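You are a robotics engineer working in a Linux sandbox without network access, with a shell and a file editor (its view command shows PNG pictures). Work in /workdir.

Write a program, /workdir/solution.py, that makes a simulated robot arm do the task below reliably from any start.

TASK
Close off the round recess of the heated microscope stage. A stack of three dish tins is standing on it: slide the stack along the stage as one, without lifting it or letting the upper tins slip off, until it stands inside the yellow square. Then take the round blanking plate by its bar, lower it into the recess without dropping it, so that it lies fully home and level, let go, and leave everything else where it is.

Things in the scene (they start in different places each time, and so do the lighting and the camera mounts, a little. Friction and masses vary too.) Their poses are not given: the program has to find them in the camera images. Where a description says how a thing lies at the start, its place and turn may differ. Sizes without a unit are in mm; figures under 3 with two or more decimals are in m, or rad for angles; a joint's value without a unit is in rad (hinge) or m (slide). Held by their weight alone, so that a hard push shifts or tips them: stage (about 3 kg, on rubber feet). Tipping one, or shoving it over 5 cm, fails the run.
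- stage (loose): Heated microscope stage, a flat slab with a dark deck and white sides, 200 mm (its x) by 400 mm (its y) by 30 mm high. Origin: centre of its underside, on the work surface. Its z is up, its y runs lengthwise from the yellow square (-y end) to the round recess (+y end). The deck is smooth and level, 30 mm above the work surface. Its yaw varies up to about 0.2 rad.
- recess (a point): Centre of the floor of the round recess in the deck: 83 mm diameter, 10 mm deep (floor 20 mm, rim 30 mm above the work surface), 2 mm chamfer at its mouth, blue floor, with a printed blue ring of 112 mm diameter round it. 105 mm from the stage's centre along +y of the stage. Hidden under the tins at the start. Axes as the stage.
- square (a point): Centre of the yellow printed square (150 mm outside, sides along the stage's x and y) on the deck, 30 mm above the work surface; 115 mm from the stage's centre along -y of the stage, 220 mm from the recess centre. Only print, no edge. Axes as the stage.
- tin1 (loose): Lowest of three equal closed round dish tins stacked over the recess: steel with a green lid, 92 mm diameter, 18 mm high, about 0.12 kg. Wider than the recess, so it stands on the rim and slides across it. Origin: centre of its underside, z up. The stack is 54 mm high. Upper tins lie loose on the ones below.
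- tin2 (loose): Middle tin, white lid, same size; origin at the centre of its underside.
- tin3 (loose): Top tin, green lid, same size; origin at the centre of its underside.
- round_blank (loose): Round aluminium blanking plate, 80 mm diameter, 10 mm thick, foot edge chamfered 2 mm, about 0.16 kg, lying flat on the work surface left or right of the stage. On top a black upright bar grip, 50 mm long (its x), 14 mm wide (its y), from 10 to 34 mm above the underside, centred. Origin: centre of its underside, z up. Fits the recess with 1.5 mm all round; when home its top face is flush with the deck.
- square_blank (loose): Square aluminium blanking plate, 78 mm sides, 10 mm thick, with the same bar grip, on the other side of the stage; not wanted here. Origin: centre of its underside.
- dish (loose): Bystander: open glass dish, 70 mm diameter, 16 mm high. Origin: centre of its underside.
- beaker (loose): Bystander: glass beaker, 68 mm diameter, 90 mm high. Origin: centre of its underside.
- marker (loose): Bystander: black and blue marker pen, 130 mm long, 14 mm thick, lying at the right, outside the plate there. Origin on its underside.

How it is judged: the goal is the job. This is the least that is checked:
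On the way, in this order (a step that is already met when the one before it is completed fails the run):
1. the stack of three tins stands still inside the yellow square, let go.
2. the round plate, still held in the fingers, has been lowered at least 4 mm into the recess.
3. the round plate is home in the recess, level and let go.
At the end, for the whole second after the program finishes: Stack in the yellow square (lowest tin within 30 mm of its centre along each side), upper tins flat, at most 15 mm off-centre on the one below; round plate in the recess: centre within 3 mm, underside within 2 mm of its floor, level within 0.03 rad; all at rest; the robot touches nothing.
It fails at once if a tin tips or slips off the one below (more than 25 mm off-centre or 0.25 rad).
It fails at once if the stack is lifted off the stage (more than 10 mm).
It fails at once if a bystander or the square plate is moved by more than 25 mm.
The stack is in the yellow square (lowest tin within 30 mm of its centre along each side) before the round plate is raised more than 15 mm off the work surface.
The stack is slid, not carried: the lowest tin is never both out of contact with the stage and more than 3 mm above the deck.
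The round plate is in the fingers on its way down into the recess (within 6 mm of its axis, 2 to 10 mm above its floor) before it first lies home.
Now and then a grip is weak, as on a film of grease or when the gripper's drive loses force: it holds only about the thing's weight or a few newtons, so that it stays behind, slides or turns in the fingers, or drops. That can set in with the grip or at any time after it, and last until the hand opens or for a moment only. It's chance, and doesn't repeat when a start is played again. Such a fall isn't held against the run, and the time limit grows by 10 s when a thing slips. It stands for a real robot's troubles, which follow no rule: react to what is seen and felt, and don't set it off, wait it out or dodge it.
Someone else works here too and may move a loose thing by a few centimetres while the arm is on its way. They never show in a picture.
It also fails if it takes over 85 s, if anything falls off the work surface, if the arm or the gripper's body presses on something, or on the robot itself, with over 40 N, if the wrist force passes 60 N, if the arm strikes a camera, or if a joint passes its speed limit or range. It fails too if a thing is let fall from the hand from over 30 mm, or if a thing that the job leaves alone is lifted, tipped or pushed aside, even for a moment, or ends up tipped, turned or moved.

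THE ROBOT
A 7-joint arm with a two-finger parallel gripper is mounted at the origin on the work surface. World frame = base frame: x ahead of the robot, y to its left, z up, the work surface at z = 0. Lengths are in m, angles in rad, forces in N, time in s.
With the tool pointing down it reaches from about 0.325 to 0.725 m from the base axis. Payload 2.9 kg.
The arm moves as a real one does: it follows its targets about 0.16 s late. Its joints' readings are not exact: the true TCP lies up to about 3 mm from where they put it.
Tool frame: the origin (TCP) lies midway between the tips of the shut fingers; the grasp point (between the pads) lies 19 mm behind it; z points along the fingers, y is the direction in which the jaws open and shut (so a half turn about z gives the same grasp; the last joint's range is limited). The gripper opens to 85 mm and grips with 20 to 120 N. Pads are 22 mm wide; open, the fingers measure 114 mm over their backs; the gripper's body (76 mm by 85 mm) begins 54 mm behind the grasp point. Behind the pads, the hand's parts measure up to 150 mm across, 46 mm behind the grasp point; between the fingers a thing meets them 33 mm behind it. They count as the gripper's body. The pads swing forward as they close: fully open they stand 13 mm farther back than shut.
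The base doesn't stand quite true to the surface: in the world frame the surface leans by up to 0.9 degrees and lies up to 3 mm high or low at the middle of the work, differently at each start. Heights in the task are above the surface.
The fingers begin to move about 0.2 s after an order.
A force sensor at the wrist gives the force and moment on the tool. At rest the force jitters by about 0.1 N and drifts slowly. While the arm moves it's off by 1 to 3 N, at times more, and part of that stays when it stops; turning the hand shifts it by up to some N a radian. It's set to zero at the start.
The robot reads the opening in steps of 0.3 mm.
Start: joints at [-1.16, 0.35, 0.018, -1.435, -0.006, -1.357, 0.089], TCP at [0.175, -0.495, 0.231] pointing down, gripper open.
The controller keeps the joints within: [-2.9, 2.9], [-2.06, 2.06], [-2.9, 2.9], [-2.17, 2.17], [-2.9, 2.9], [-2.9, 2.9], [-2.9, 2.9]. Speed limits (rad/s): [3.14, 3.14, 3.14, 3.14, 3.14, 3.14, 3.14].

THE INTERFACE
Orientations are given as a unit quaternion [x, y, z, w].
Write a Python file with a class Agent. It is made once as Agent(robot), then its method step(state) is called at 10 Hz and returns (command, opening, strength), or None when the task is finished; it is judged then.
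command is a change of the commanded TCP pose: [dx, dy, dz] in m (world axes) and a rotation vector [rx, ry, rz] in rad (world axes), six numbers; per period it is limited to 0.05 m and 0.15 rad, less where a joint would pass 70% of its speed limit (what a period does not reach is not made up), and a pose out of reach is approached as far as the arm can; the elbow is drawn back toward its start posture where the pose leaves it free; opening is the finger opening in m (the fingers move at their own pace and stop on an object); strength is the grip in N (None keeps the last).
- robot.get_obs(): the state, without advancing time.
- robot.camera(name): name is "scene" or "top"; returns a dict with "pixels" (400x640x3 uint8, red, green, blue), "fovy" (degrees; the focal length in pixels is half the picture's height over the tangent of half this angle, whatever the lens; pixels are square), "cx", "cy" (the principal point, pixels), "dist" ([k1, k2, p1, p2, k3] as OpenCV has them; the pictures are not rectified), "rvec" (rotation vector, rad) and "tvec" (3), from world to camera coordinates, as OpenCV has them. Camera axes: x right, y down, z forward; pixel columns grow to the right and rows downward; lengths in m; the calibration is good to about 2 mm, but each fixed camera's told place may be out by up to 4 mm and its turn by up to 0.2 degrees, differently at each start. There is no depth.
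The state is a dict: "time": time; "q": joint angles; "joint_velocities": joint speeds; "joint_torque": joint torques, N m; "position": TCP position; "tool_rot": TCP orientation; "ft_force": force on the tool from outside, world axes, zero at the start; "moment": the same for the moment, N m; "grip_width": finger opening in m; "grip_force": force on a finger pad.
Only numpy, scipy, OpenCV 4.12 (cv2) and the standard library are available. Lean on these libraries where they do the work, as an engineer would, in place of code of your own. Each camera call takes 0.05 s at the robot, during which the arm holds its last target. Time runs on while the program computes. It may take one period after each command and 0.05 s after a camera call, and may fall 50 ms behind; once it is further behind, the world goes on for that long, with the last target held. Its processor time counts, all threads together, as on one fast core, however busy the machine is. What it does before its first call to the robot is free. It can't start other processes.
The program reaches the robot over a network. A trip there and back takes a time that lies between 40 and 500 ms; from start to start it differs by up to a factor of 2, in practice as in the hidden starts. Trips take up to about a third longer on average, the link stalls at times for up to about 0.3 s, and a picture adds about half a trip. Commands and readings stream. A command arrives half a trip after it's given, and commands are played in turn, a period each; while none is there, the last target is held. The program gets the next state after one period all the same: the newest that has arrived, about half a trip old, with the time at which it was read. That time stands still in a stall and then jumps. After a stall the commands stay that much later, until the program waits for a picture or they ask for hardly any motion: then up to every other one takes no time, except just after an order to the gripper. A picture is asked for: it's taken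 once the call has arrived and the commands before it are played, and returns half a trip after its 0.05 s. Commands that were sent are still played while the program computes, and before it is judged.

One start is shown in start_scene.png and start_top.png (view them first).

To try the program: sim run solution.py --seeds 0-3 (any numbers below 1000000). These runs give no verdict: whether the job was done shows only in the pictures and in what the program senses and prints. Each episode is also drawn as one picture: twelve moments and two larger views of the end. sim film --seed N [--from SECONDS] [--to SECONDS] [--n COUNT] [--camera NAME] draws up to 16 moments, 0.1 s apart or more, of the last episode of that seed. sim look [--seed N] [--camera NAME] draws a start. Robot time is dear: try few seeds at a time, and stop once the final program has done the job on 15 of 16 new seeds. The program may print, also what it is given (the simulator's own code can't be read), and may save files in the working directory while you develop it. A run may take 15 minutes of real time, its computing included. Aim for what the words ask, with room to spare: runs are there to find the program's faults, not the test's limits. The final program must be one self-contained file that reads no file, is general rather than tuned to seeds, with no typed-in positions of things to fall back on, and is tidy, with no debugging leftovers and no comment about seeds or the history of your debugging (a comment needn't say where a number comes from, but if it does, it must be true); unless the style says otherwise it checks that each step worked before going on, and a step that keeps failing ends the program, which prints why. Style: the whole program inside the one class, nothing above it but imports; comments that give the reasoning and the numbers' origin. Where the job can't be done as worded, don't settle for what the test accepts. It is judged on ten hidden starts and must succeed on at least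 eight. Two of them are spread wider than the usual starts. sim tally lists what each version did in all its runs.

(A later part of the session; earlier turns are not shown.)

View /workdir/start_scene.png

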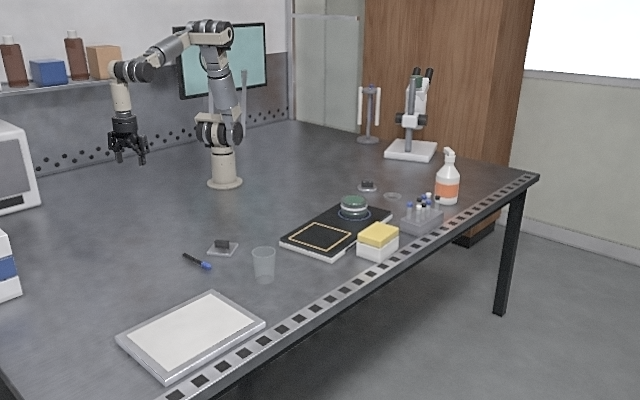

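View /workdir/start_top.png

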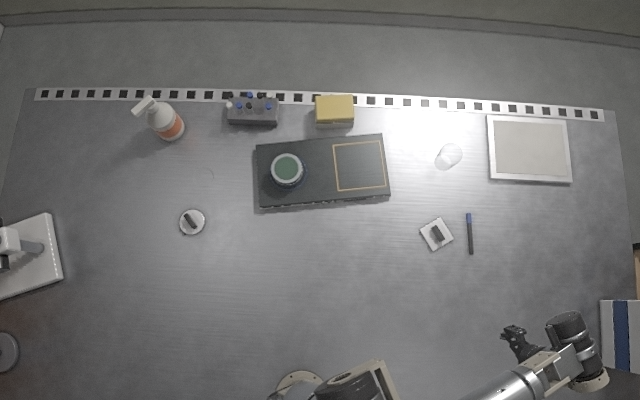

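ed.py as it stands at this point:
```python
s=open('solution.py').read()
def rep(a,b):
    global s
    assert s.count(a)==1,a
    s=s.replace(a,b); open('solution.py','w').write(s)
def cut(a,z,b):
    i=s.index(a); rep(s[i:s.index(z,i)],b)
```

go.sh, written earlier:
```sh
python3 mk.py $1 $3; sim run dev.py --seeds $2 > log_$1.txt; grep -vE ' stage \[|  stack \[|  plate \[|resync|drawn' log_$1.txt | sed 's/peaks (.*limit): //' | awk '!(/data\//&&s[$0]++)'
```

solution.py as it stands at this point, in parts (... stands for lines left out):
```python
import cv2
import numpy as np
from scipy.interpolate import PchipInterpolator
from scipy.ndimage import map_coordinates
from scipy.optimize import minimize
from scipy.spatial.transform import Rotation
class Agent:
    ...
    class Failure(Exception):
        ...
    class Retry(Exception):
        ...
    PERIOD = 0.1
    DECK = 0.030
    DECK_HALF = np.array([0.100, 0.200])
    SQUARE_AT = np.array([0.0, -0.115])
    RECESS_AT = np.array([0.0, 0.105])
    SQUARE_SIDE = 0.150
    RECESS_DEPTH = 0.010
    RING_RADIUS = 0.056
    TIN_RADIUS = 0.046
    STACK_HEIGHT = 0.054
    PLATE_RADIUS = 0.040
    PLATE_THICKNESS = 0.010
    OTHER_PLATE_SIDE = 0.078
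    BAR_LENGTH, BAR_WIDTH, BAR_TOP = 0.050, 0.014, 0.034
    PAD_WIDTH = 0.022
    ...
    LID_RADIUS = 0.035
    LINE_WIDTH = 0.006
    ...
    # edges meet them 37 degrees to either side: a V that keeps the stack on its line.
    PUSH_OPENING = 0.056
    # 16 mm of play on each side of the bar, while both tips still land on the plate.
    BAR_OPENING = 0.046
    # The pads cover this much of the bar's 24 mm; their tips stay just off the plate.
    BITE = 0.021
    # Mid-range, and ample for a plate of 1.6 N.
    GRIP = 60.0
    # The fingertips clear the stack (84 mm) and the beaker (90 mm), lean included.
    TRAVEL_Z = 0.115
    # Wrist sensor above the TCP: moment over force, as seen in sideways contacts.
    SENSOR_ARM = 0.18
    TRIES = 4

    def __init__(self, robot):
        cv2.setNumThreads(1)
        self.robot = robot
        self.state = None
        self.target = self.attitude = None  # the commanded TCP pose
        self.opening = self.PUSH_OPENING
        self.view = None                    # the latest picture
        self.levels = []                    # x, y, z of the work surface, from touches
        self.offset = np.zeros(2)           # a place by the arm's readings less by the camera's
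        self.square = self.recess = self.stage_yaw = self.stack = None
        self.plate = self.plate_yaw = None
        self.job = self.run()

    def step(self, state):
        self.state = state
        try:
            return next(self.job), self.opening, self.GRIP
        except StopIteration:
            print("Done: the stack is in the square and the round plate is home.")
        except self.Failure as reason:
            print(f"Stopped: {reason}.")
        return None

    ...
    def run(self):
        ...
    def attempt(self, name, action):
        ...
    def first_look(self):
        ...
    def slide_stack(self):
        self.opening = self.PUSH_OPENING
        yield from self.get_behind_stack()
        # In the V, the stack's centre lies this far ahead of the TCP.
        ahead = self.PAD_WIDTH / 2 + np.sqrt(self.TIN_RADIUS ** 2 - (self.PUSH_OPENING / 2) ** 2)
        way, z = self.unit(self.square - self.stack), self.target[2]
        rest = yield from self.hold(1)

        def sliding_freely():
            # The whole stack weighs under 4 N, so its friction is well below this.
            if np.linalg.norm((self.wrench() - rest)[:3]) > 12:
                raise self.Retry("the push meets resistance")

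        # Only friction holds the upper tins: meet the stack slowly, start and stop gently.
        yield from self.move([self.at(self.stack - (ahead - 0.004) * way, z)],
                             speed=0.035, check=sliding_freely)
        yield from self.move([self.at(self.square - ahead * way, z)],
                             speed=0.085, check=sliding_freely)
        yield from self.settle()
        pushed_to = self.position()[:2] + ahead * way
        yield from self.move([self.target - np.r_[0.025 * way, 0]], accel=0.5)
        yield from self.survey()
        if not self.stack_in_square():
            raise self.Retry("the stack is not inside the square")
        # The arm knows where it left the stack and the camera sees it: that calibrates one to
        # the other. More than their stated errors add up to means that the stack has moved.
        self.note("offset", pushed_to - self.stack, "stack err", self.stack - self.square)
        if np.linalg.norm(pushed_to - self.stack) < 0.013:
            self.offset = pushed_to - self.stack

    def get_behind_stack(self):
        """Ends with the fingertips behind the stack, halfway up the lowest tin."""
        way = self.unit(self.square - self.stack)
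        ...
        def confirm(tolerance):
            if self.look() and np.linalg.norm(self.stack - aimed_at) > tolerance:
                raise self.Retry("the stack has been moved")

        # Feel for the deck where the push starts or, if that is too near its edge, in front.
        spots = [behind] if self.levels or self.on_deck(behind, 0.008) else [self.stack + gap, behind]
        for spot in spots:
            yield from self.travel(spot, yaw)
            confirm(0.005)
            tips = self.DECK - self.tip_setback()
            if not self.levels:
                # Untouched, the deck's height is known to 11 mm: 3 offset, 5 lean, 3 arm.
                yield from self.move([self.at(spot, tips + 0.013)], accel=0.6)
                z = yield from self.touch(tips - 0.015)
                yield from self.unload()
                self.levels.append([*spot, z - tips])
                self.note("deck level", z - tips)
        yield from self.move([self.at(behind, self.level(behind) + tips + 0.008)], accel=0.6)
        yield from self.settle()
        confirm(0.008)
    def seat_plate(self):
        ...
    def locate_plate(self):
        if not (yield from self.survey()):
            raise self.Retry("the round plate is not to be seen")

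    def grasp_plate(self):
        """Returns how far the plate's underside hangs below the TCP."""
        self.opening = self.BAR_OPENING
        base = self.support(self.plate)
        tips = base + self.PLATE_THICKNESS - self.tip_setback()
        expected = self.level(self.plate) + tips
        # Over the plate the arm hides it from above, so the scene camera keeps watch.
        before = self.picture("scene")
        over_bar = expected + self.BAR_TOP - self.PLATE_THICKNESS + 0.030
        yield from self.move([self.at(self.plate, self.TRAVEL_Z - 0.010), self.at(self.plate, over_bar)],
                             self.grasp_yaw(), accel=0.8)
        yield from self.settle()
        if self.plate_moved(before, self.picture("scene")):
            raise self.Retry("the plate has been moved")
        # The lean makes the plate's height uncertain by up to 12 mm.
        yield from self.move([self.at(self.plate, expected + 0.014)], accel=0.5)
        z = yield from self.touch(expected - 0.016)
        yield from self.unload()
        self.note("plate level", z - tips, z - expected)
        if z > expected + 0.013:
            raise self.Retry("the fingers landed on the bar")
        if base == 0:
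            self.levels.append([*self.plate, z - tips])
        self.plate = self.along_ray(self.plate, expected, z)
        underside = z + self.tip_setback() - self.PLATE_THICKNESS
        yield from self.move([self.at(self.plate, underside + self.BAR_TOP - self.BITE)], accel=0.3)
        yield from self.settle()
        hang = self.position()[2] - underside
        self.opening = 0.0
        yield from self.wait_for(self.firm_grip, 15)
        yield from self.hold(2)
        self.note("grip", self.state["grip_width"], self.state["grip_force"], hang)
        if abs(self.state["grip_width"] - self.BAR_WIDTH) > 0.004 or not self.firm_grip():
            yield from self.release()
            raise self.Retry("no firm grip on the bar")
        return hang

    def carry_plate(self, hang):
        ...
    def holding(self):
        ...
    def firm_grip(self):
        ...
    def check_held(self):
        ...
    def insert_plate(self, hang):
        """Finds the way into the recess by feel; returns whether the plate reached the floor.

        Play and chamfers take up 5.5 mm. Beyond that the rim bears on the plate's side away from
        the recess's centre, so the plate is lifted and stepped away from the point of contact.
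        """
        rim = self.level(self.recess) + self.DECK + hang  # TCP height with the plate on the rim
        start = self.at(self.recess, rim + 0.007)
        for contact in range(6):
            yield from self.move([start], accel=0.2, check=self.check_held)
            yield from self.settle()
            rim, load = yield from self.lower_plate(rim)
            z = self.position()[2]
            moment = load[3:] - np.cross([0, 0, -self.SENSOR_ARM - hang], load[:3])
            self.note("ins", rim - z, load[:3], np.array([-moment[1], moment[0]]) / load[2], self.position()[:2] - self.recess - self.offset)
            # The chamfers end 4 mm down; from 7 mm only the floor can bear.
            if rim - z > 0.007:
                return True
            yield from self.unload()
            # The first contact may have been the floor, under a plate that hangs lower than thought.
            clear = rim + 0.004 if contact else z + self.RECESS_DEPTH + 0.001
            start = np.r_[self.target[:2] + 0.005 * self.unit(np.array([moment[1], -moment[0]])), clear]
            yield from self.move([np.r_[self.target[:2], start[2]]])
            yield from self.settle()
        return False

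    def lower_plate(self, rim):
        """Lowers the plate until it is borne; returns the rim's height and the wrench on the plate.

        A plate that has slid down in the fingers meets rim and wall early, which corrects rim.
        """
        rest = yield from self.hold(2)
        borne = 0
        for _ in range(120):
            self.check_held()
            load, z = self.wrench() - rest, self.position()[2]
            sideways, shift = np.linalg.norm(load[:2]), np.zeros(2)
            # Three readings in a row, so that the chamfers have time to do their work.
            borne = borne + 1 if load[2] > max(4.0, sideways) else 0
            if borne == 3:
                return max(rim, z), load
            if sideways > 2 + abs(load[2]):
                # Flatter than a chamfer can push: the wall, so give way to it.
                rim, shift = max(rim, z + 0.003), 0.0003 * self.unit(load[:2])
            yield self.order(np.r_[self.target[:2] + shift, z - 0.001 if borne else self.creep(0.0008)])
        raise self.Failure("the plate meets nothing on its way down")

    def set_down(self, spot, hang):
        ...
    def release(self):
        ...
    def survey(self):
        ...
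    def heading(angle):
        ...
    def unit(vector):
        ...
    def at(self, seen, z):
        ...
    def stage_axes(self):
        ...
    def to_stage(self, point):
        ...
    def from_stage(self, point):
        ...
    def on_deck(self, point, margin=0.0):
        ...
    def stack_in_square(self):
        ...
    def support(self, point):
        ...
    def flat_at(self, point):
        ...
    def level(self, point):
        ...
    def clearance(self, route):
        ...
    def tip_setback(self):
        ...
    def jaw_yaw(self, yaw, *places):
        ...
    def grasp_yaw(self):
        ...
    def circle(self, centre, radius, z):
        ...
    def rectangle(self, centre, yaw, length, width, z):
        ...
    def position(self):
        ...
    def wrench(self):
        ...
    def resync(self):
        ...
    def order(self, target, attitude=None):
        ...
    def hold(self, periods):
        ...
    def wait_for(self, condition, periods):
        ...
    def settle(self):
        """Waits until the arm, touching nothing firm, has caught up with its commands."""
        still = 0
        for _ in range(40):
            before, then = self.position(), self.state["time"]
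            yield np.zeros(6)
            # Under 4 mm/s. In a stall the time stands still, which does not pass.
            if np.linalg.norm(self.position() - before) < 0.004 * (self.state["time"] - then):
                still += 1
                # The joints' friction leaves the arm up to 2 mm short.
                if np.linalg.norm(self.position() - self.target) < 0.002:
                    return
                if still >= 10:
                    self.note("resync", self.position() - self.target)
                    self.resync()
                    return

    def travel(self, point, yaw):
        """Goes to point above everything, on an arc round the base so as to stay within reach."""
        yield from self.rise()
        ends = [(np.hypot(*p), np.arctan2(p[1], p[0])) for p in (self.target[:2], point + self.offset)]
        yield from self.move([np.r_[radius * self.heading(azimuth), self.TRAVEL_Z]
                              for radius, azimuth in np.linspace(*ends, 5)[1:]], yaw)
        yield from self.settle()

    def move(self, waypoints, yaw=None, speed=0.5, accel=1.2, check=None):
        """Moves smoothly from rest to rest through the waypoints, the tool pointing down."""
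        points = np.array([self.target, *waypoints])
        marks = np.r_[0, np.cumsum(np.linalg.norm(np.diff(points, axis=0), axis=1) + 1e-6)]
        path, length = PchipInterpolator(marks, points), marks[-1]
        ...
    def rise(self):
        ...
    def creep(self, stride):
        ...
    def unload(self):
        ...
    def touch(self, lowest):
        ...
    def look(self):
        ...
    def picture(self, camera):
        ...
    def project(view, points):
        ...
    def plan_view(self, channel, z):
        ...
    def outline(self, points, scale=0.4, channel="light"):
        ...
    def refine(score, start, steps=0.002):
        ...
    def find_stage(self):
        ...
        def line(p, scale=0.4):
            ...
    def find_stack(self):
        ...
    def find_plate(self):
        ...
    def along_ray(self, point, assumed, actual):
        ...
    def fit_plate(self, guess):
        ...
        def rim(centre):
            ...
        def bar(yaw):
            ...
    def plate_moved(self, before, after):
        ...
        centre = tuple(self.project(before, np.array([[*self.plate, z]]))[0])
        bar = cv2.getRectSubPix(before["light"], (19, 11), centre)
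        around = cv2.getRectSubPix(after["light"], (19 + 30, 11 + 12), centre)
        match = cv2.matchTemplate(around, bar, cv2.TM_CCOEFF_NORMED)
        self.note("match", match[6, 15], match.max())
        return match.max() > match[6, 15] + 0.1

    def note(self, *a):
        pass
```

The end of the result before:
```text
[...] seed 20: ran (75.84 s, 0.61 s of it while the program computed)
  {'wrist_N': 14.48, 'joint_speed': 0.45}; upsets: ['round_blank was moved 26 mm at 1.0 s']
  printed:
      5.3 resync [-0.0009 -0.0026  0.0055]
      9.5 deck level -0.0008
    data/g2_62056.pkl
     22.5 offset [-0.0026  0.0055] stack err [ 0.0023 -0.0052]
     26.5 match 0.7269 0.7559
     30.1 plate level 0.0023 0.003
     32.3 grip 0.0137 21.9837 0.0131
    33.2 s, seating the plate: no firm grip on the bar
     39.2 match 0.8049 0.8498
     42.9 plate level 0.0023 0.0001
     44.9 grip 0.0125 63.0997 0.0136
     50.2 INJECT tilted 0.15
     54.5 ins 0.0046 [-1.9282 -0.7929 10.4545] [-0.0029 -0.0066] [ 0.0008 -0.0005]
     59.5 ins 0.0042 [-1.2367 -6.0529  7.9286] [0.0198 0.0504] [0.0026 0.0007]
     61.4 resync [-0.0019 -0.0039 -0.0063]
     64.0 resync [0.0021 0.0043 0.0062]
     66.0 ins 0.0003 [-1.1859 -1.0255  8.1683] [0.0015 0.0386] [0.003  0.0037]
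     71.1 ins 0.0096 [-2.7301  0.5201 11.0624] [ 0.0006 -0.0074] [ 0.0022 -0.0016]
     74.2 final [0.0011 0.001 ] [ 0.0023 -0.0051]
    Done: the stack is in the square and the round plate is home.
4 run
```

```bash
cd /workdir; python3 - <<'E'
from ed import *
rep("self.opening, self.GRIP\n","self.opening, self.strength\n")
rep("        self.opening = self.PUSH_OPENING\n        self.view","        self.opening, self.strength = self.PUSH_OPENING, self.GRIP\n        self.view")
rep("    GRIP = 60.0\n","    GRIP = 60.0\n    # The gripper's least: a plate pressed down on one edge can then turn level in the pads.\n    EASY_GRIP = 20.0\n")
rep('''        borne = 0
''','''        borne, borne_at = 0, np.inf
''')
rep('''            # Three readings in a row, so that the chamfers have time to do their work.
            borne = borne + 1 if load[2] > max(4.0, sideways) else 0
            if borne == 3:
                return max(rim, z), load
''','''            # Count the periods for which the plate is borne and does not sink.
            if load[2] > max(4.0, sideways) and z > borne_at - 0.0005:
                borne += 1
            else:
                borne, borne_at = 0, z
            # Short of the floor, give it time to slide down the chamfers or to turn level.
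            short = rim - z < self.RECESS_DEPTH - 0.0015
            if borne >= (9 if short else 3):
                self.strength = self.GRIP
                return max(rim, z), load
            if borne and short:
                self.strength = self.EASY_GRIP
''')
rep("z - 0.001 if borne else self.creep(0.0008)])","z - 0.001 if load[2] > 4 else self.creep(0.0008)])")
rep('''        self.opening = 0.0
''','''        self.opening, self.strength = 0.0, self.GRIP
''')
cut("        over_bar = expected","        # The lean makes",'''        over_bar = expected + self.BAR_TOP - self.PLATE_THICKNESS + 0.030
        approach = [self.at(self.plate, self.TRAVEL_Z - 0.010), self.at(self.plate, over_bar)]
        yield from self.move(approach, self.grasp_yaw(), accel=0.8)
        yield from self.settle()
        if self.plate_moved(before, self.picture("scene")):
            # The arm's shadow can look like a shift; the top camera decides.
            aimed_at = self.plate
            yield from self.locate_plate()
            if np.linalg.norm(self.plate - aimed_at) > 0.002:
                raise self.Retry("the plate has been moved")
            yield from self.move(approach, self.grasp_yaw(), accel=0.8)
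            yield from self.settle()
''')
rep('''                # The joints' friction leaves the arm up to 2 mm short.
                if np.linalg.norm(self.position() - self.target) < 0.002:
                    return
                if still >= 10:
                    self.note("resync", self.position() - self.target)
                    self.resync()
                    return
''','''                # The joints' friction leaves the arm up to 2 mm short.
                if np.linalg.norm(self.position() - self.target) < 0.002:
                    return True
                if still >= 10:
                    break
        return False
''')
rep('''"""Waits until the arm, touching nothing firm, has caught up with its commands."""''','''"""Waits until the arm is at rest; returns whether it is at its target."""''')
rep('''np.linspace(*ends, 5)[1:]], yaw)
        yield from self.settle()
''','''np.linspace(*ends, 5)[1:]], yaw)
        arrived = yield from self.settle()
        # Nothing holds the arm up here, so a lasting difference is an error in the commands' sum.
        askew = (Rotation.from_quat(self.state["tool_rot"]) * self.attitude.inv()).magnitude()
        if not arrived or askew > 0.008:
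            self.note("resync", self.position() - self.target, askew)
            self.resync()
''')
E
sh go.sh h 17 x_drop.py &  sleep 3; cp dev.py dev2.py; sim run dev2.py --seeds 20 | grep -vE ' stage \[|  stack \[|  plate \['; wait
```

```text
seed 17: ran (59.7 s, 0.55 s of it while the program computed)
  {'wrist_N': 17.36, 'joint_speed': 0.39}
  printed:
      4.1 resync [-0.0055 -0.0029  0.0003] 0.0068
      8.1 deck level 0.002
    data/h_96576.pkl
     19.3 offset [ 0.0063 -0.0039] stack err [-0.0067  0.0043]
     22.9 match 0.8581 0.8581
     26.5 plate level 0.0048 0.0029
     28.4 grip 0.0125 63.0863 0.0146
     32.1 INJECT drop on rim
    35.2 s, seating the plate: the plate slipped from the fingers
     38.4 match 0.9795 0.9795
     42.3 plate level 0.0013 -0.0002
     44.4 grip 0.0131 45.884 0.0135
     50.2 ins 0.0046 [-6.7711  0.6751 11.2153] [ 0.0284 -0.0005] [-0.0007 -0.0001]
     54.7 ins 0.0085 [-4.61500e-01 -5.10000e-03  1.70641e+01] [0.0272 0.0042] [-0.0039 -0.0002]
     57.9 final [-0.0015 -0.0007] [-0.0069  0.0035]
    Done: the stack is in the square and the round plate is home.
1 run
seed 20: stopped at 85.00 s: out of time (85.0 s, 0.49 s of it while the program computed)
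  peaks (forces smoothed over 0.04 s; joint_speed as a share of its limit): {'wrist_N': 14.16, 'joint_speed': 0.45}; upsets: ['round_blank was moved 26 mm at 1.0 s']
  printed:
      5.4 resync [-0.001  -0.0026  0.0054] 0.0107
     10.0 deck level -0.0008
    data/h_62056.pkl
     22.9 offset [-0.0025  0.0054] stack err [ 0.0022 -0.0051]
     26.9 match 0.7233 0.7513
     30.3 plate level 0.0023 0.0031
     32.5 grip 0.0125 62.8762 0.0134
     37.4 INJECT tilted 0.15
     42.5 ins 0.0049 [-0.7752 -0.5993 11.3899] [-0.0104 -0.0037] [ 0.001  -0.0005]
     47.8 ins 0.0038 [-4.6938 -0.5955 11.5337] [0.0374 0.0209] [0.0052 0.0011]
     52.4 ins 0.0048 [-1.8973  0.3003  9.801 ] [-0.0008 -0.0007] [ 0.0013 -0.0013]
     57.5 ins 0.0034 [-1.9475 -1.6943  9.8422] [0.023  0.0492] [0.0053 0.0021]
     64.3 ins 0.0049 [-3.3953  0.5697 10.5305] [-0.0023 -0.0027] [ 0.0024 -0.0021]
     68.9 ins 0.0033 [-4.1879 -1.0847 11.745 ] [0.0337 0.0373] [0.006  0.0022]
    75.4 s, seating the plate: the plate would not go in
     78.3 resync [ 0.0001 -0.0009  0.0001] 0.1489
     80.8 match 0.9907 0.9907
     84.8 plate level 0.0007 0.0008
seed 20 drawn, picture: /workdir/pics/film_66_20.png
1 run
```

```bash
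cd /workdir; python3 - <<'E'
from ed import *
rep('''        start = self.at(self.recess, rim + 0.007)
''','''        start, wedged = self.at(self.recess, rim + 0.007), 0
''')
rep('''            yield from self.unload()
            # The first contact''','''            yield from self.unload()
            # Stuck halfway twice, it is askew in the fingers, and stepping will not help.
            wedged += rim - z > 0.003
            if wedged == 2:
                break
            # The first contact''')
rep("TRAVEL_Z = 0.115","TRAVEL_Z = 0.120")
cut("        # Only friction holds","        yield from self.survey()",'''        try:
            # Only friction holds the upper tins: meet the stack slowly, start and stop gently.
            yield from self.move([self.at(self.stack - (ahead - 0.004) * way, z)],
                                 speed=0.035, check=sliding_freely)
            yield from self.move([self.at(self.square - ahead * way, z)],
                                 speed=0.085, check=sliding_freely)
        except self.Retry:
            # Back off before rising, or the pads would drag the tins up.
            yield self.order(np.r_[self.position()[:2] - 0.020 * way, z])
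            yield from self.settle()
            raise
        yield from self.settle()
        pushed_to = self.position()[:2] + ahead * way
        yield from self.move([self.target - np.r_[0.025 * way, 0]], accel=0.5)
''')
rep('''            print("Done: the stack is in the square and the round plate is home.")''','''            print(f"Done: the stack is {1000 * np.linalg.norm(self.stack - self.square):.0f} mm from the "
                  f"square's centre; the plate went {1000 * self.depth:.1f} mm into the recess and lies "
                  f"{1000 * np.linalg.norm(self.plate - self.recess):.1f} mm from its centre.")''')
rep('''            if rim - z > 0.007:
''','''            self.depth = rim - z
            if self.depth > 0.007:
''')
rep("wedged += rim - z >","wedged += self.depth >")
rep('''        self.job = self.run()''','''        self.depth = None                   # how far the plate was felt to go into the recess
        self.job = self.run()''')
E
sh go.sh i 20 x_drop.py; cp solution.py old/with_notes.py
python3 - <<'E'
import re
s=open('/workdir/solution.py').read()
s=s[:s.index('\n    def note(self')]
s=re.sub(r' *self\.note\(.*\n','',s)
open('/workdir/solution.py','w').write(s)
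E
grep -n note solution.py; sed -n 55,530p solution.py
```

```text
seed 20: ran (74.67 s, 0.58 s of it while the program computed)
  {'wrist_N': 11.92, 'joint_speed': 0.45}; upsets: ['round_blank was moved 26 mm at 1.0 s']
  printed:
      5.3 resync [-0.0008 -0.0025  0.0055] 0.0107
      9.6 deck level -0.0008
    data/i_62056.pkl
     21.2 offset [-0.0026  0.0055] stack err [ 0.0022 -0.0052]
     26.1 match 0.7218 0.7474
     29.6 plate level 0.0022 0.003
     31.7 grip 0.0125 62.8546 0.0133
     36.7 INJECT tilted 0.15
     41.6 ins 0.0047 [-0.4602 -0.7749  9.5264] [-0.0063 -0.0048] [ 0.0008 -0.0005]
     46.7 ins 0.0034 [-0.3073 -1.7795  8.3022] [0.015  0.0541] [0.0051 0.002 ]
    52.5 s, seating the plate: the plate would not go in
     55.0 resync [0.0001 0.0001 0.    ] 0.1494
     56.8 match 0.99 0.99
     60.4 plate level 0.0008 0.0008
     62.5 grip 0.0125 63.1766 0.0133
     69.6 ins 0.0102 [ 2.9273  1.1088 12.9363] [ 0.0141 -0.0201] [0.0015 0.0002]
     73.1 final [-0.002   0.0013] [ 0.0024 -0.0051]
    Done: the stack is 6 mm from the square's centre; the plate went 10.2 mm into the recess and lies 2.4 mm from its centre.
1 run
    # The fingertips clear the stack (84 mm) and the beaker (90 mm), lean included.
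    TRAVEL_Z = 0.120
    # Wrist sensor above the TCP: moment over force, as seen in sideways contacts.
    SENSOR_ARM = 0.18
    TRIES = 4

    def __init__(self, robot):
        cv2.setNumThreads(1)
        self.robot = robot
        self.state = None
        self.target = self.attitude = None  # the commanded TCP pose
        self.opening, self.strength = self.PUSH_OPENING, self.GRIP
        self.view = None                    # the latest picture
        self.levels = []                    # x, y, z of the work surface, from touches
        self.offset = np.zeros(2)           # a place by the arm's readings less by the camera's
        self.square = self.recess = self.stage_yaw = self.stack = None
        self.plate = self.plate_yaw = None
        self.depth = None                   # how far the plate was felt to go into the recess
        self.job = self.run()

    def step(self, state):
        self.state = state
        try:
            return next(self.job), self.opening, self.strength
        except StopIteration:
            print(f"Done: the stack is {1000 * np.linalg.norm(self.stack - self.square):.0f} mm from the "
                  f"square's centre; the plate went {1000 * self.depth:.1f} mm into the recess and lies "
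                  f"{1000 * np.linalg.norm(self.plate - self.recess):.1f} mm from its centre.")
        except self.Failure as reason:
            print(f"Stopped: {reason}.")
        return None

    # ------------------------------------------------------------------ the job

    def run(self):
        self.resync()
        yield from self.attempt("finding the stage", self.first_look)
        yield from self.attempt("sliding the stack", self.slide_stack)
        yield from self.attempt("seating the plate", self.seat_plate)
        if not self.stack_in_square():
            yield from self.attempt("sliding the stack back", self.slide_stack)

    def attempt(self, name, action):
        for _ in range(self.TRIES):
            try:
                return (yield from action())
            except self.Retry as reason:
                print(f"{self.state['time']:.1f} s, {name}: {reason}")
                yield from self.rise()
        raise self.Failure(f"{name} failed {self.TRIES} times")

    def first_look(self):
        yield from self.hold(1)
        if not self.look():
            raise self.Retry("the yellow square or the stack is not to be seen")
        self.find_plate()

    def slide_stack(self):
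        self.opening = self.PUSH_OPENING
        yield from self.get_behind_stack()
        # In the V, the stack's centre lies this far ahead of the TCP.
        ahead = self.PAD_WIDTH / 2 + np.sqrt(self.TIN_RADIUS ** 2 - (self.PUSH_OPENING / 2) ** 2)
        way, z = self.unit(self.square - self.stack), self.target[2]
        rest = yield from self.hold(1)

        def sliding_freely():
            # The whole stack weighs under 4 N, so its friction is well below this.
            if np.linalg.norm((self.wrench() - rest)[:3]) > 12:
                raise self.Retry("the push meets resistance")

        try:
            # Only friction holds the upper tins: meet the stack slowly, start and stop gently.
            yield from self.move([self.at(self.stack - (ahead - 0.004) * way, z)],
                                 speed=0.035, check=sliding_freely)
            yield from self.move([self.at(self.square - ahead * way, z)],
                                 speed=0.085, check=sliding_freely)
        except self.Retry:
            # Back off before rising, or the pads would drag the tins up.
            yield self.order(np.r_[self.position()[:2] - 0.020 * way, z])
            yield from self.settle()
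            raise
        yield from self.settle()
        pushed_to = self.position()[:2] + ahead * way
        yield from self.move([self.target - np.r_[0.025 * way, 0]], accel=0.5)
        yield from self.survey()
        if not self.stack_in_square():
            raise self.Retry("the stack is not inside the square")
        # The arm knows where it left the stack and the camera sees it: that calibrates one to
        # the other. More than their stated errors add up to means that the stack has moved.
        if np.linalg.norm(pushed_to - self.stack) < 0.013:
            self.offset = pushed_to - self.stack

    def get_behind_stack(self):
        """Ends with the fingertips behind the stack, halfway up the lowest tin."""
        way = self.unit(self.square - self.stack)
        yaw = self.jaw_yaw(np.arctan2(way[1], way[0]), self.stack, self.square)
        aimed_at = self.stack
        # 17 mm between pads and tins covers the errors of camera and arm.
        gap = (self.TIN_RADIUS + self.PAD_WIDTH / 2 + 0.017) * way
        behind = self.stack - gap

        def confirm(tolerance):
            if self.look() and np.linalg.norm(self.stack - aimed_at) > tolerance:
                raise self.Retry("the stack has been moved")

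        # Feel for the deck where the push starts or, if that is too near its edge, in front.
        spots = [behind] if self.levels or self.on_deck(behind, 0.008) else [self.stack + gap, behind]
        for spot in spots:
            yield from self.travel(spot, yaw)
            confirm(0.005)
            tips = self.DECK - self.tip_setback()
            if not self.levels:
                # Untouched, the deck's height is known to 11 mm: 3 offset, 5 lean, 3 arm.
                yield from self.move([self.at(spot, tips + 0.013)], accel=0.6)
                z = yield from self.touch(tips - 0.015)
                yield from self.unload()
                self.levels.append([*spot, z - tips])
        yield from self.move([self.at(behind, self.level(behind) + tips + 0.008)], accel=0.6)
        yield from self.settle()
        confirm(0.008)

    def seat_plate(self):
        yield from self.locate_plate()
        if not self.stack_in_square():
            yield from self.attempt("sliding the stack back", self.slide_stack)
            yield from self.locate_plate()
        hang = yield from self.grasp_plate()
        yield from self.carry_plate(hang)
        if not (yield from self.insert_plate(hang)):
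            # Between recess and stack there is room for the plate and the open fingers.
            yield from self.set_down(self.from_stage([0.0, 0.010]), hang)
            raise self.Retry("the plate would not go in")
        yield from self.release()
        yield from self.locate_plate()
        # Home it has 1.5 mm of play, and the picture adds 1; caught on the rim it is 3.5 mm out.
        if np.linalg.norm(self.plate - self.recess) > 0.0032:
            raise self.Retry("the plate does not lie centred in the recess")

    def locate_plate(self):
        if not (yield from self.survey()):
            raise self.Retry("the round plate is not to be seen")

    def grasp_plate(self):
        """Returns how far the plate's underside hangs below the TCP."""
        self.opening = self.BAR_OPENING
        base = self.support(self.plate)
        tips = base + self.PLATE_THICKNESS - self.tip_setback()
        expected = self.level(self.plate) + tips
        # Over the plate the arm hides it from above, so the scene camera keeps watch.
        before = self.picture("scene")
        over_bar = expected + self.BAR_TOP - self.PLATE_THICKNESS + 0.030
        approach = [self.at(self.plate, self.TRAVEL_Z - 0.010), self.at(self.plate, over_bar)]
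        yield from self.move(approach, self.grasp_yaw(), accel=0.8)
        yield from self.settle()
        if self.plate_moved(before, self.picture("scene")):
            # The arm's shadow can look like a shift; the top camera decides.
            aimed_at = self.plate
            yield from self.locate_plate()
            if np.linalg.norm(self.plate - aimed_at) > 0.002:
                raise self.Retry("the plate has been moved")
            yield from self.move(approach, self.grasp_yaw(), accel=0.8)
            yield from self.settle()
        # The lean makes the plate's height uncertain by up to 12 mm.
        yield from self.move([self.at(self.plate, expected + 0.014)], accel=0.5)
        z = yield from self.touch(expected - 0.016)
        yield from self.unload()
        if z > expected + 0.013:
            raise self.Retry("the fingers landed on the bar")
        if base == 0:
            self.levels.append([*self.plate, z - tips])
        self.plate = self.along_ray(self.plate, expected, z)
        underside = z + self.tip_setback() - self.PLATE_THICKNESS
        yield from self.move([self.at(self.plate, underside + self.BAR_TOP - self.BITE)], accel=0.3)
        yield from self.settle()
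        hang = self.position()[2] - underside
        self.opening, self.strength = 0.0, self.GRIP
        yield from self.wait_for(self.firm_grip, 15)
        yield from self.hold(2)
        if abs(self.state["grip_width"] - self.BAR_WIDTH) > 0.004 or not self.firm_grip():
            yield from self.release()
            raise self.Retry("no firm grip on the bar")
        return hang

    def carry_plate(self, hang):
        """Carries the plate low, and round the stack, so that a slip does little harm."""
        # However far the plate slides down in the pads, it clears the deck.
        z = self.level(self.recess) + self.DECK + hang + self.BITE
        route = [self.plate, self.recess]
        if self.clearance(route) < 0.035:
            # A lane on the robot's side, 10 mm off the stage's edge, kept within reach.
            lane = [self.from_stage([-0.15, y]) for y in (-0.20, -0.115, 0.0)
                    if y > self.to_stage(self.plate)[1]]
            route[1:1] = [p * max(1, 0.335 / np.linalg.norm(p)) for p in lane]
            if self.clearance(route) < 0.02:
                z += self.STACK_HEIGHT
        for leg in ([np.r_[self.target[:2], z]], [self.at(p, z) for p in route[1:]]):
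            for command in self.move(leg, speed=0.28, accel=0.4, check=self.check_held):
                yield command
                spot = self.target[:2] - self.offset
                if not self.firm_grip() and self.flat_at(spot):
                    yield from self.set_down(spot, hang)
                    raise self.Retry("the grip went weak, so the plate was set down")
        yield from self.settle()
        self.check_held()
        self.look()

    def holding(self):
        """Fingers that have lost the bar close."""
        return self.state["grip_width"] > self.BAR_WIDTH - 0.005

    def firm_grip(self):
        return self.state["grip_force"] > self.GRIP / 2

    def check_held(self):
        """Keeps track of the plate in the hand, so that it is looked for where it was lost."""
        if not self.holding():
            raise self.Retry("the plate slipped from the fingers")
        self.plate = self.position()[:2] - self.offset

    def insert_plate(self, hang):
        """Finds the way into the recess by feel; returns whether the plate reached the floor.

        Play and chamfers take up 5.5 mm. Beyond that the rim bears on the plate's side away from
        the recess's centre, so the plate is lifted and stepped away from the point of contact.
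        """
        rim = self.level(self.recess) + self.DECK + hang  # TCP height with the plate on the rim
        start, wedged = self.at(self.recess, rim + 0.007), 0
        for contact in range(6):
            yield from self.move([start], accel=0.2, check=self.check_held)
            yield from self.settle()
            rim, load = yield from self.lower_plate(rim)
            z = self.position()[2]
            moment = load[3:] - np.cross([0, 0, -self.SENSOR_ARM - hang], load[:3])
            # The chamfers end 4 mm down; from 7 mm only the floor can bear.
            self.depth = rim - z
            if self.depth > 0.007:
                return True
            yield from self.unload()
            # Stuck halfway twice, it is askew in the fingers, and stepping will not help.
            wedged += self.depth > 0.003
            if wedged == 2:
                break
            # The first contact may have been the floor, under a plate that hangs lower than thought.
            clear = rim + 0.004 if contact else z + self.RECESS_DEPTH + 0.001
            start = np.r_[self.target[:2] + 0.005 * self.unit(np.array([moment[1], -moment[0]])), clear]
            yield from self.move([np.r_[self.target[:2], start[2]]])
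            yield from self.settle()
        return False

    def lower_plate(self, rim):
        """Lowers the plate until it is borne; returns the rim's height and the wrench on the plate.

        A plate that has slid down in the fingers meets rim and wall early, which corrects rim.
        """
        rest = yield from self.hold(2)
        borne, borne_at = 0, np.inf
        for _ in range(120):
            self.check_held()
            load, z = self.wrench() - rest, self.position()[2]
            sideways, shift = np.linalg.norm(load[:2]), np.zeros(2)
            # Count the periods for which the plate is borne and does not sink.
            if load[2] > max(4.0, sideways) and z > borne_at - 0.0005:
                borne += 1
            else:
                borne, borne_at = 0, z
            # Short of the floor, give it time to slide down the chamfers or to turn level.
            short = rim - z < self.RECESS_DEPTH - 0.0015
            if borne >= (9 if short else 3):
                self.strength = self.GRIP
                return max(rim, z), load
            if borne and short:
                self.strength = self.EASY_GRIP
            if sideways > 2 + abs(load[2]):
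                # Flatter than a chamfer can push: the wall, so give way to it.
                rim, shift = max(rim, z + 0.003), 0.0003 * self.unit(load[:2])
            yield self.order(np.r_[self.target[:2] + shift, z - 0.001 if load[2] > 4 else self.creep(0.0008)])
        raise self.Failure("the plate meets nothing on its way down")

    def set_down(self, spot, hang):
        """Puts the plate down at spot, to be taken afresh."""
        z = self.level(spot) + self.support(spot) + hang
        self.plate = spot
        yield from self.move([np.r_[self.target[:2], z + self.BITE]], accel=0.4)
        yield from self.move([self.at(spot, z + self.BITE)], accel=0.4)
        try:
            yield from self.touch(z - 0.012)
        except self.Retry as reason:
            if self.holding():
                raise self.Failure("there is nothing to set the plate down on") from reason
        yield from self.release()

    def release(self):
        # Take the pressure off first, or the hand springs down as the fingers open.
        yield self.order(self.position())
        yield from self.hold(3)
        self.opening = self.BAR_OPENING
        if not (yield from self.wait_for(lambda: self.state["grip_width"] > self.opening - 0.005, 25)):
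            raise self.Failure("the fingers do not open")

    def survey(self):
        """Looks at stage, stack and plate, with the arm just beside the plate's last known
        place, or elsewhere if it hides one of them. Returns whether the plate showed."""
        near = self.recess if self.plate is None else self.plate
        azimuth, radius = np.arctan2(near[1], near[0]), np.clip(np.linalg.norm(near), 0.40, 0.66)
        # Outward is away from the camera's line of sight. The forearm stands to the left of
        # the hand, so the arm has to go further to the right than to the left.
        to_left = near[1] > self.view["eye"][1] - 0.12
        stage_seen = False
        for aside in (0.09, 0.25, -0.35) if to_left else (-0.15, -0.30, 0.30):
            yield from self.travel(radius * self.heading(azimuth + aside / radius), self.grasp_yaw())
            if self.look():
                stage_seen = True
                if self.find_plate():
                    return True
        if stage_seen:
            return False
        raise self.Retry("the yellow square or the stack is not to be seen")

    # ----------------------------------------------------------------- geometry

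    @staticmethod
    def heading(angle):
        return np.array([np.cos(angle), np.sin(angle)])

    @staticmethod
    def unit(vector):
        return vector / max(np.linalg.norm(vector), 1e-9)

    def at(self, seen, z):
        """The arm's coordinates of a place that the camera gave."""
        return np.r_[seen + self.offset, z]

    def stage_axes(self):
        return self.heading(self.stage_yaw + np.array([0, np.pi / 2]))

    def to_stage(self, point):
        return (point - self.square) @ self.stage_axes() + self.SQUARE_AT

    def from_stage(self, point):
        return self.square + self.stage_axes() @ (point - self.SQUARE_AT)

    def on_deck(self, point, margin=0.0):
        return np.all(np.abs(self.to_stage(point)) < self.DECK_HALF - margin)

    def stack_in_square(self):
        """At 20 mm off-centre the tins are still clear of the yellow line."""
        return np.abs(self.to_stage(self.stack) - self.SQUARE_AT).max() < 0.020

    def support(self, point):
        """Height above the work surface of the underside of a plate lying at point."""
        if np.linalg.norm(point - self.recess) < 0.006:
            return self.DECK - self.RECESS_DEPTH
        return self.DECK if self.on_deck(point) else 0.0

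    def flat_at(self, point):
        """Whether a plate at point would lie wholly on the deck or wholly beside the stage."""
        margin = self.PLATE_RADIUS + 0.005
        if self.on_deck(point, margin):
            return np.linalg.norm(point - self.recess) > 2 * margin
        return not self.on_deck(point, -margin)

    def level(self, point):
        """Height of the work surface: the likeliest plane through the touches so far.

        The spreads assumed are 4 mm in height, 0.008 in slope (half the greatest lean) and
        0.7 mm in each touch.
        """
        if not self.levels:
            return 0.0
        known = np.array(self.levels)
        spots, query = known[:, :2] - known[0, :2], point - known[0, :2]
        gram = 0.004 ** 2 + 0.008 ** 2 * spots @ spots.T + 0.0007 ** 2 * np.eye(len(spots))
        return (0.004 ** 2 + 0.008 ** 2 * spots @ query) @ np.linalg.solve(gram, known[:, 2])

    def clearance(self, route):
        """Least gap between the stack and a plate carried along route."""
        points = np.vstack([np.linspace(a, b, 50) for a, b in zip(route, route[1:])])
        return np.linalg.norm(points - self.stack, axis=1).min() - self.TIN_RADIUS - self.PLATE_RADIUS

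    def tip_setback(self):
        """How far the open tips stand behind the TCP: an arc, 13 mm at the full 85 mm."""
        return 0.013 * (self.opening / 0.085) ** 2.5

    def jaw_yaw(self, yaw, *places):
        """Of the equal grasps half a turn apart, the nearest to the present one that keeps the
        last joint within about 2 rad of its middle at all the places."""
        azimuths = np.array([np.arctan2(y, x) for x, y in places])
        now = self.attitude.as_euler("xyz")[2]
        return min(yaw + np.pi * np.arange(-2, 3),
                   key=lambda option: (max(np.abs(option - azimuths).max(), 2.0), abs(option - now)))

    def grasp_yaw(self):
        """The hand keeps this yaw from the grasp to the recess."""
        return None if self.plate is None else self.jaw_yaw(self.plate_yaw, self.plate, self.recess)

    def circle(self, centre, radius, z):
        ring = centre + radius * self.heading(np.linspace(0, 2 * np.pi, 40, endpoint=False)).T
        return np.c_[ring, np.full(len(ring), z)]

    def rectangle(self, centre, yaw, length, width, z):
        along, across = self.heading(yaw) * length / 2, self.heading(yaw + np.pi / 2) * width / 2
        return np.array([[*(centre + i * along + j * across), z]
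                         for i, j in ((1, 1), (-1, 1), (-1, -1), (1, -1))])

    # ------------------------------------------------------------------- motion

    def position(self):
        return np.array(self.state["position"], float)

    def wrench(self):
        return np.r_[self.state["ft_force"], self.state["moment"]]

    def resync(self):
        """Commands are only changes, so their sum is pinned to the readings of the arm at rest."""
        self.target, self.attitude = self.position(), Rotation.from_quat(self.state["tool_rot"])

    def order(self, target, attitude=None):
        attitude = self.attitude if attitude is None else attitude
        command = np.r_[target - self.target, (attitude * self.attitude.inv()).as_rotvec()]
        self.target, self.attitude = target, attitude
        return command

    def hold(self, periods):
        """Stays put; returns the mean wrench."""
        readings = []
        for _ in range(periods):
            yield np.zeros(6)
            readings.append(self.wrench())
        return np.mean(readings, axis=0)

    def wait_for(self, condition, periods):
        for _ in range(periods):
            yield np.zeros(6)
            if condition():
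                return True
        return False

    def settle(self):
        """Waits until the arm is at rest; returns whether it is at its target."""
        still = 0
        for _ in range(40):
            before, then = self.position(), self.state["time"]
            yield np.zeros(6)
            # Under 4 mm/s. In a stall the time stands still, which does not pass.
            if np.linalg.norm(self.position() - before) < 0.004 * (self.state["time"] - then):
                still += 1
                # The joints' friction leaves the arm up to 2 mm short.
                if np.linalg.norm(self.position() - self.target) < 0.002:
                    return True
                if still >= 10:
                    break
        return False

    def travel(self, point, yaw):
        """Goes to point above everything, on an arc round the base so as to stay within reach."""
        yield from self.rise()
        ends = [(np.hypot(*p), np.arctan2(p[1], p[0])) for p in (self.target[:2], point + self.offset)]
        yield from self.move([np.r_[radius * self.heading(azimuth), self.TRAVEL_Z]
                              for radius, azimuth in np.linspace(*ends, 5)[1:]], yaw)
        arrived = yield from self.settle()
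        # Nothing holds the arm up here, so a lasting difference is an error in the commands' sum.
        askew = (Rotation.from_quat(self.state["tool_rot"]) * self.attitude.inv()).magnitude()
        if not arrived or askew > 0.008:
            self.resync()

    def move(self, waypoints, yaw=None, speed=0.5, accel=1.2, check=None):
        """Moves smoothly from rest to rest through the waypoints, the tool pointing down."""
        points = np.array([self.target, *waypoints])
        marks = np.r_[0, np.cumsum(np.linalg.norm(np.diff(points, axis=0), axis=1) + 1e-6)]
        path, length = PchipInterpolator(marks, points), marks[-1]
        # The yaw is not wrapped: the shorter way round may run the last joint into its stop.
        down = Rotation.from_euler("x", np.pi)
        angles = (self.attitude * down.inv()).as_euler("xyz")
        # That joint's angle is the azimuth less the yaw; it is kept 0.4 rad short of its stop.
        azimuths = np.arctan2(points[[0, -1], 1], points[[0, -1], 0])
        yaw = np.clip(angles[2] if yaw is None else yaw, azimuths[1] - 2.5, azimuths[1] + 2.5)
```

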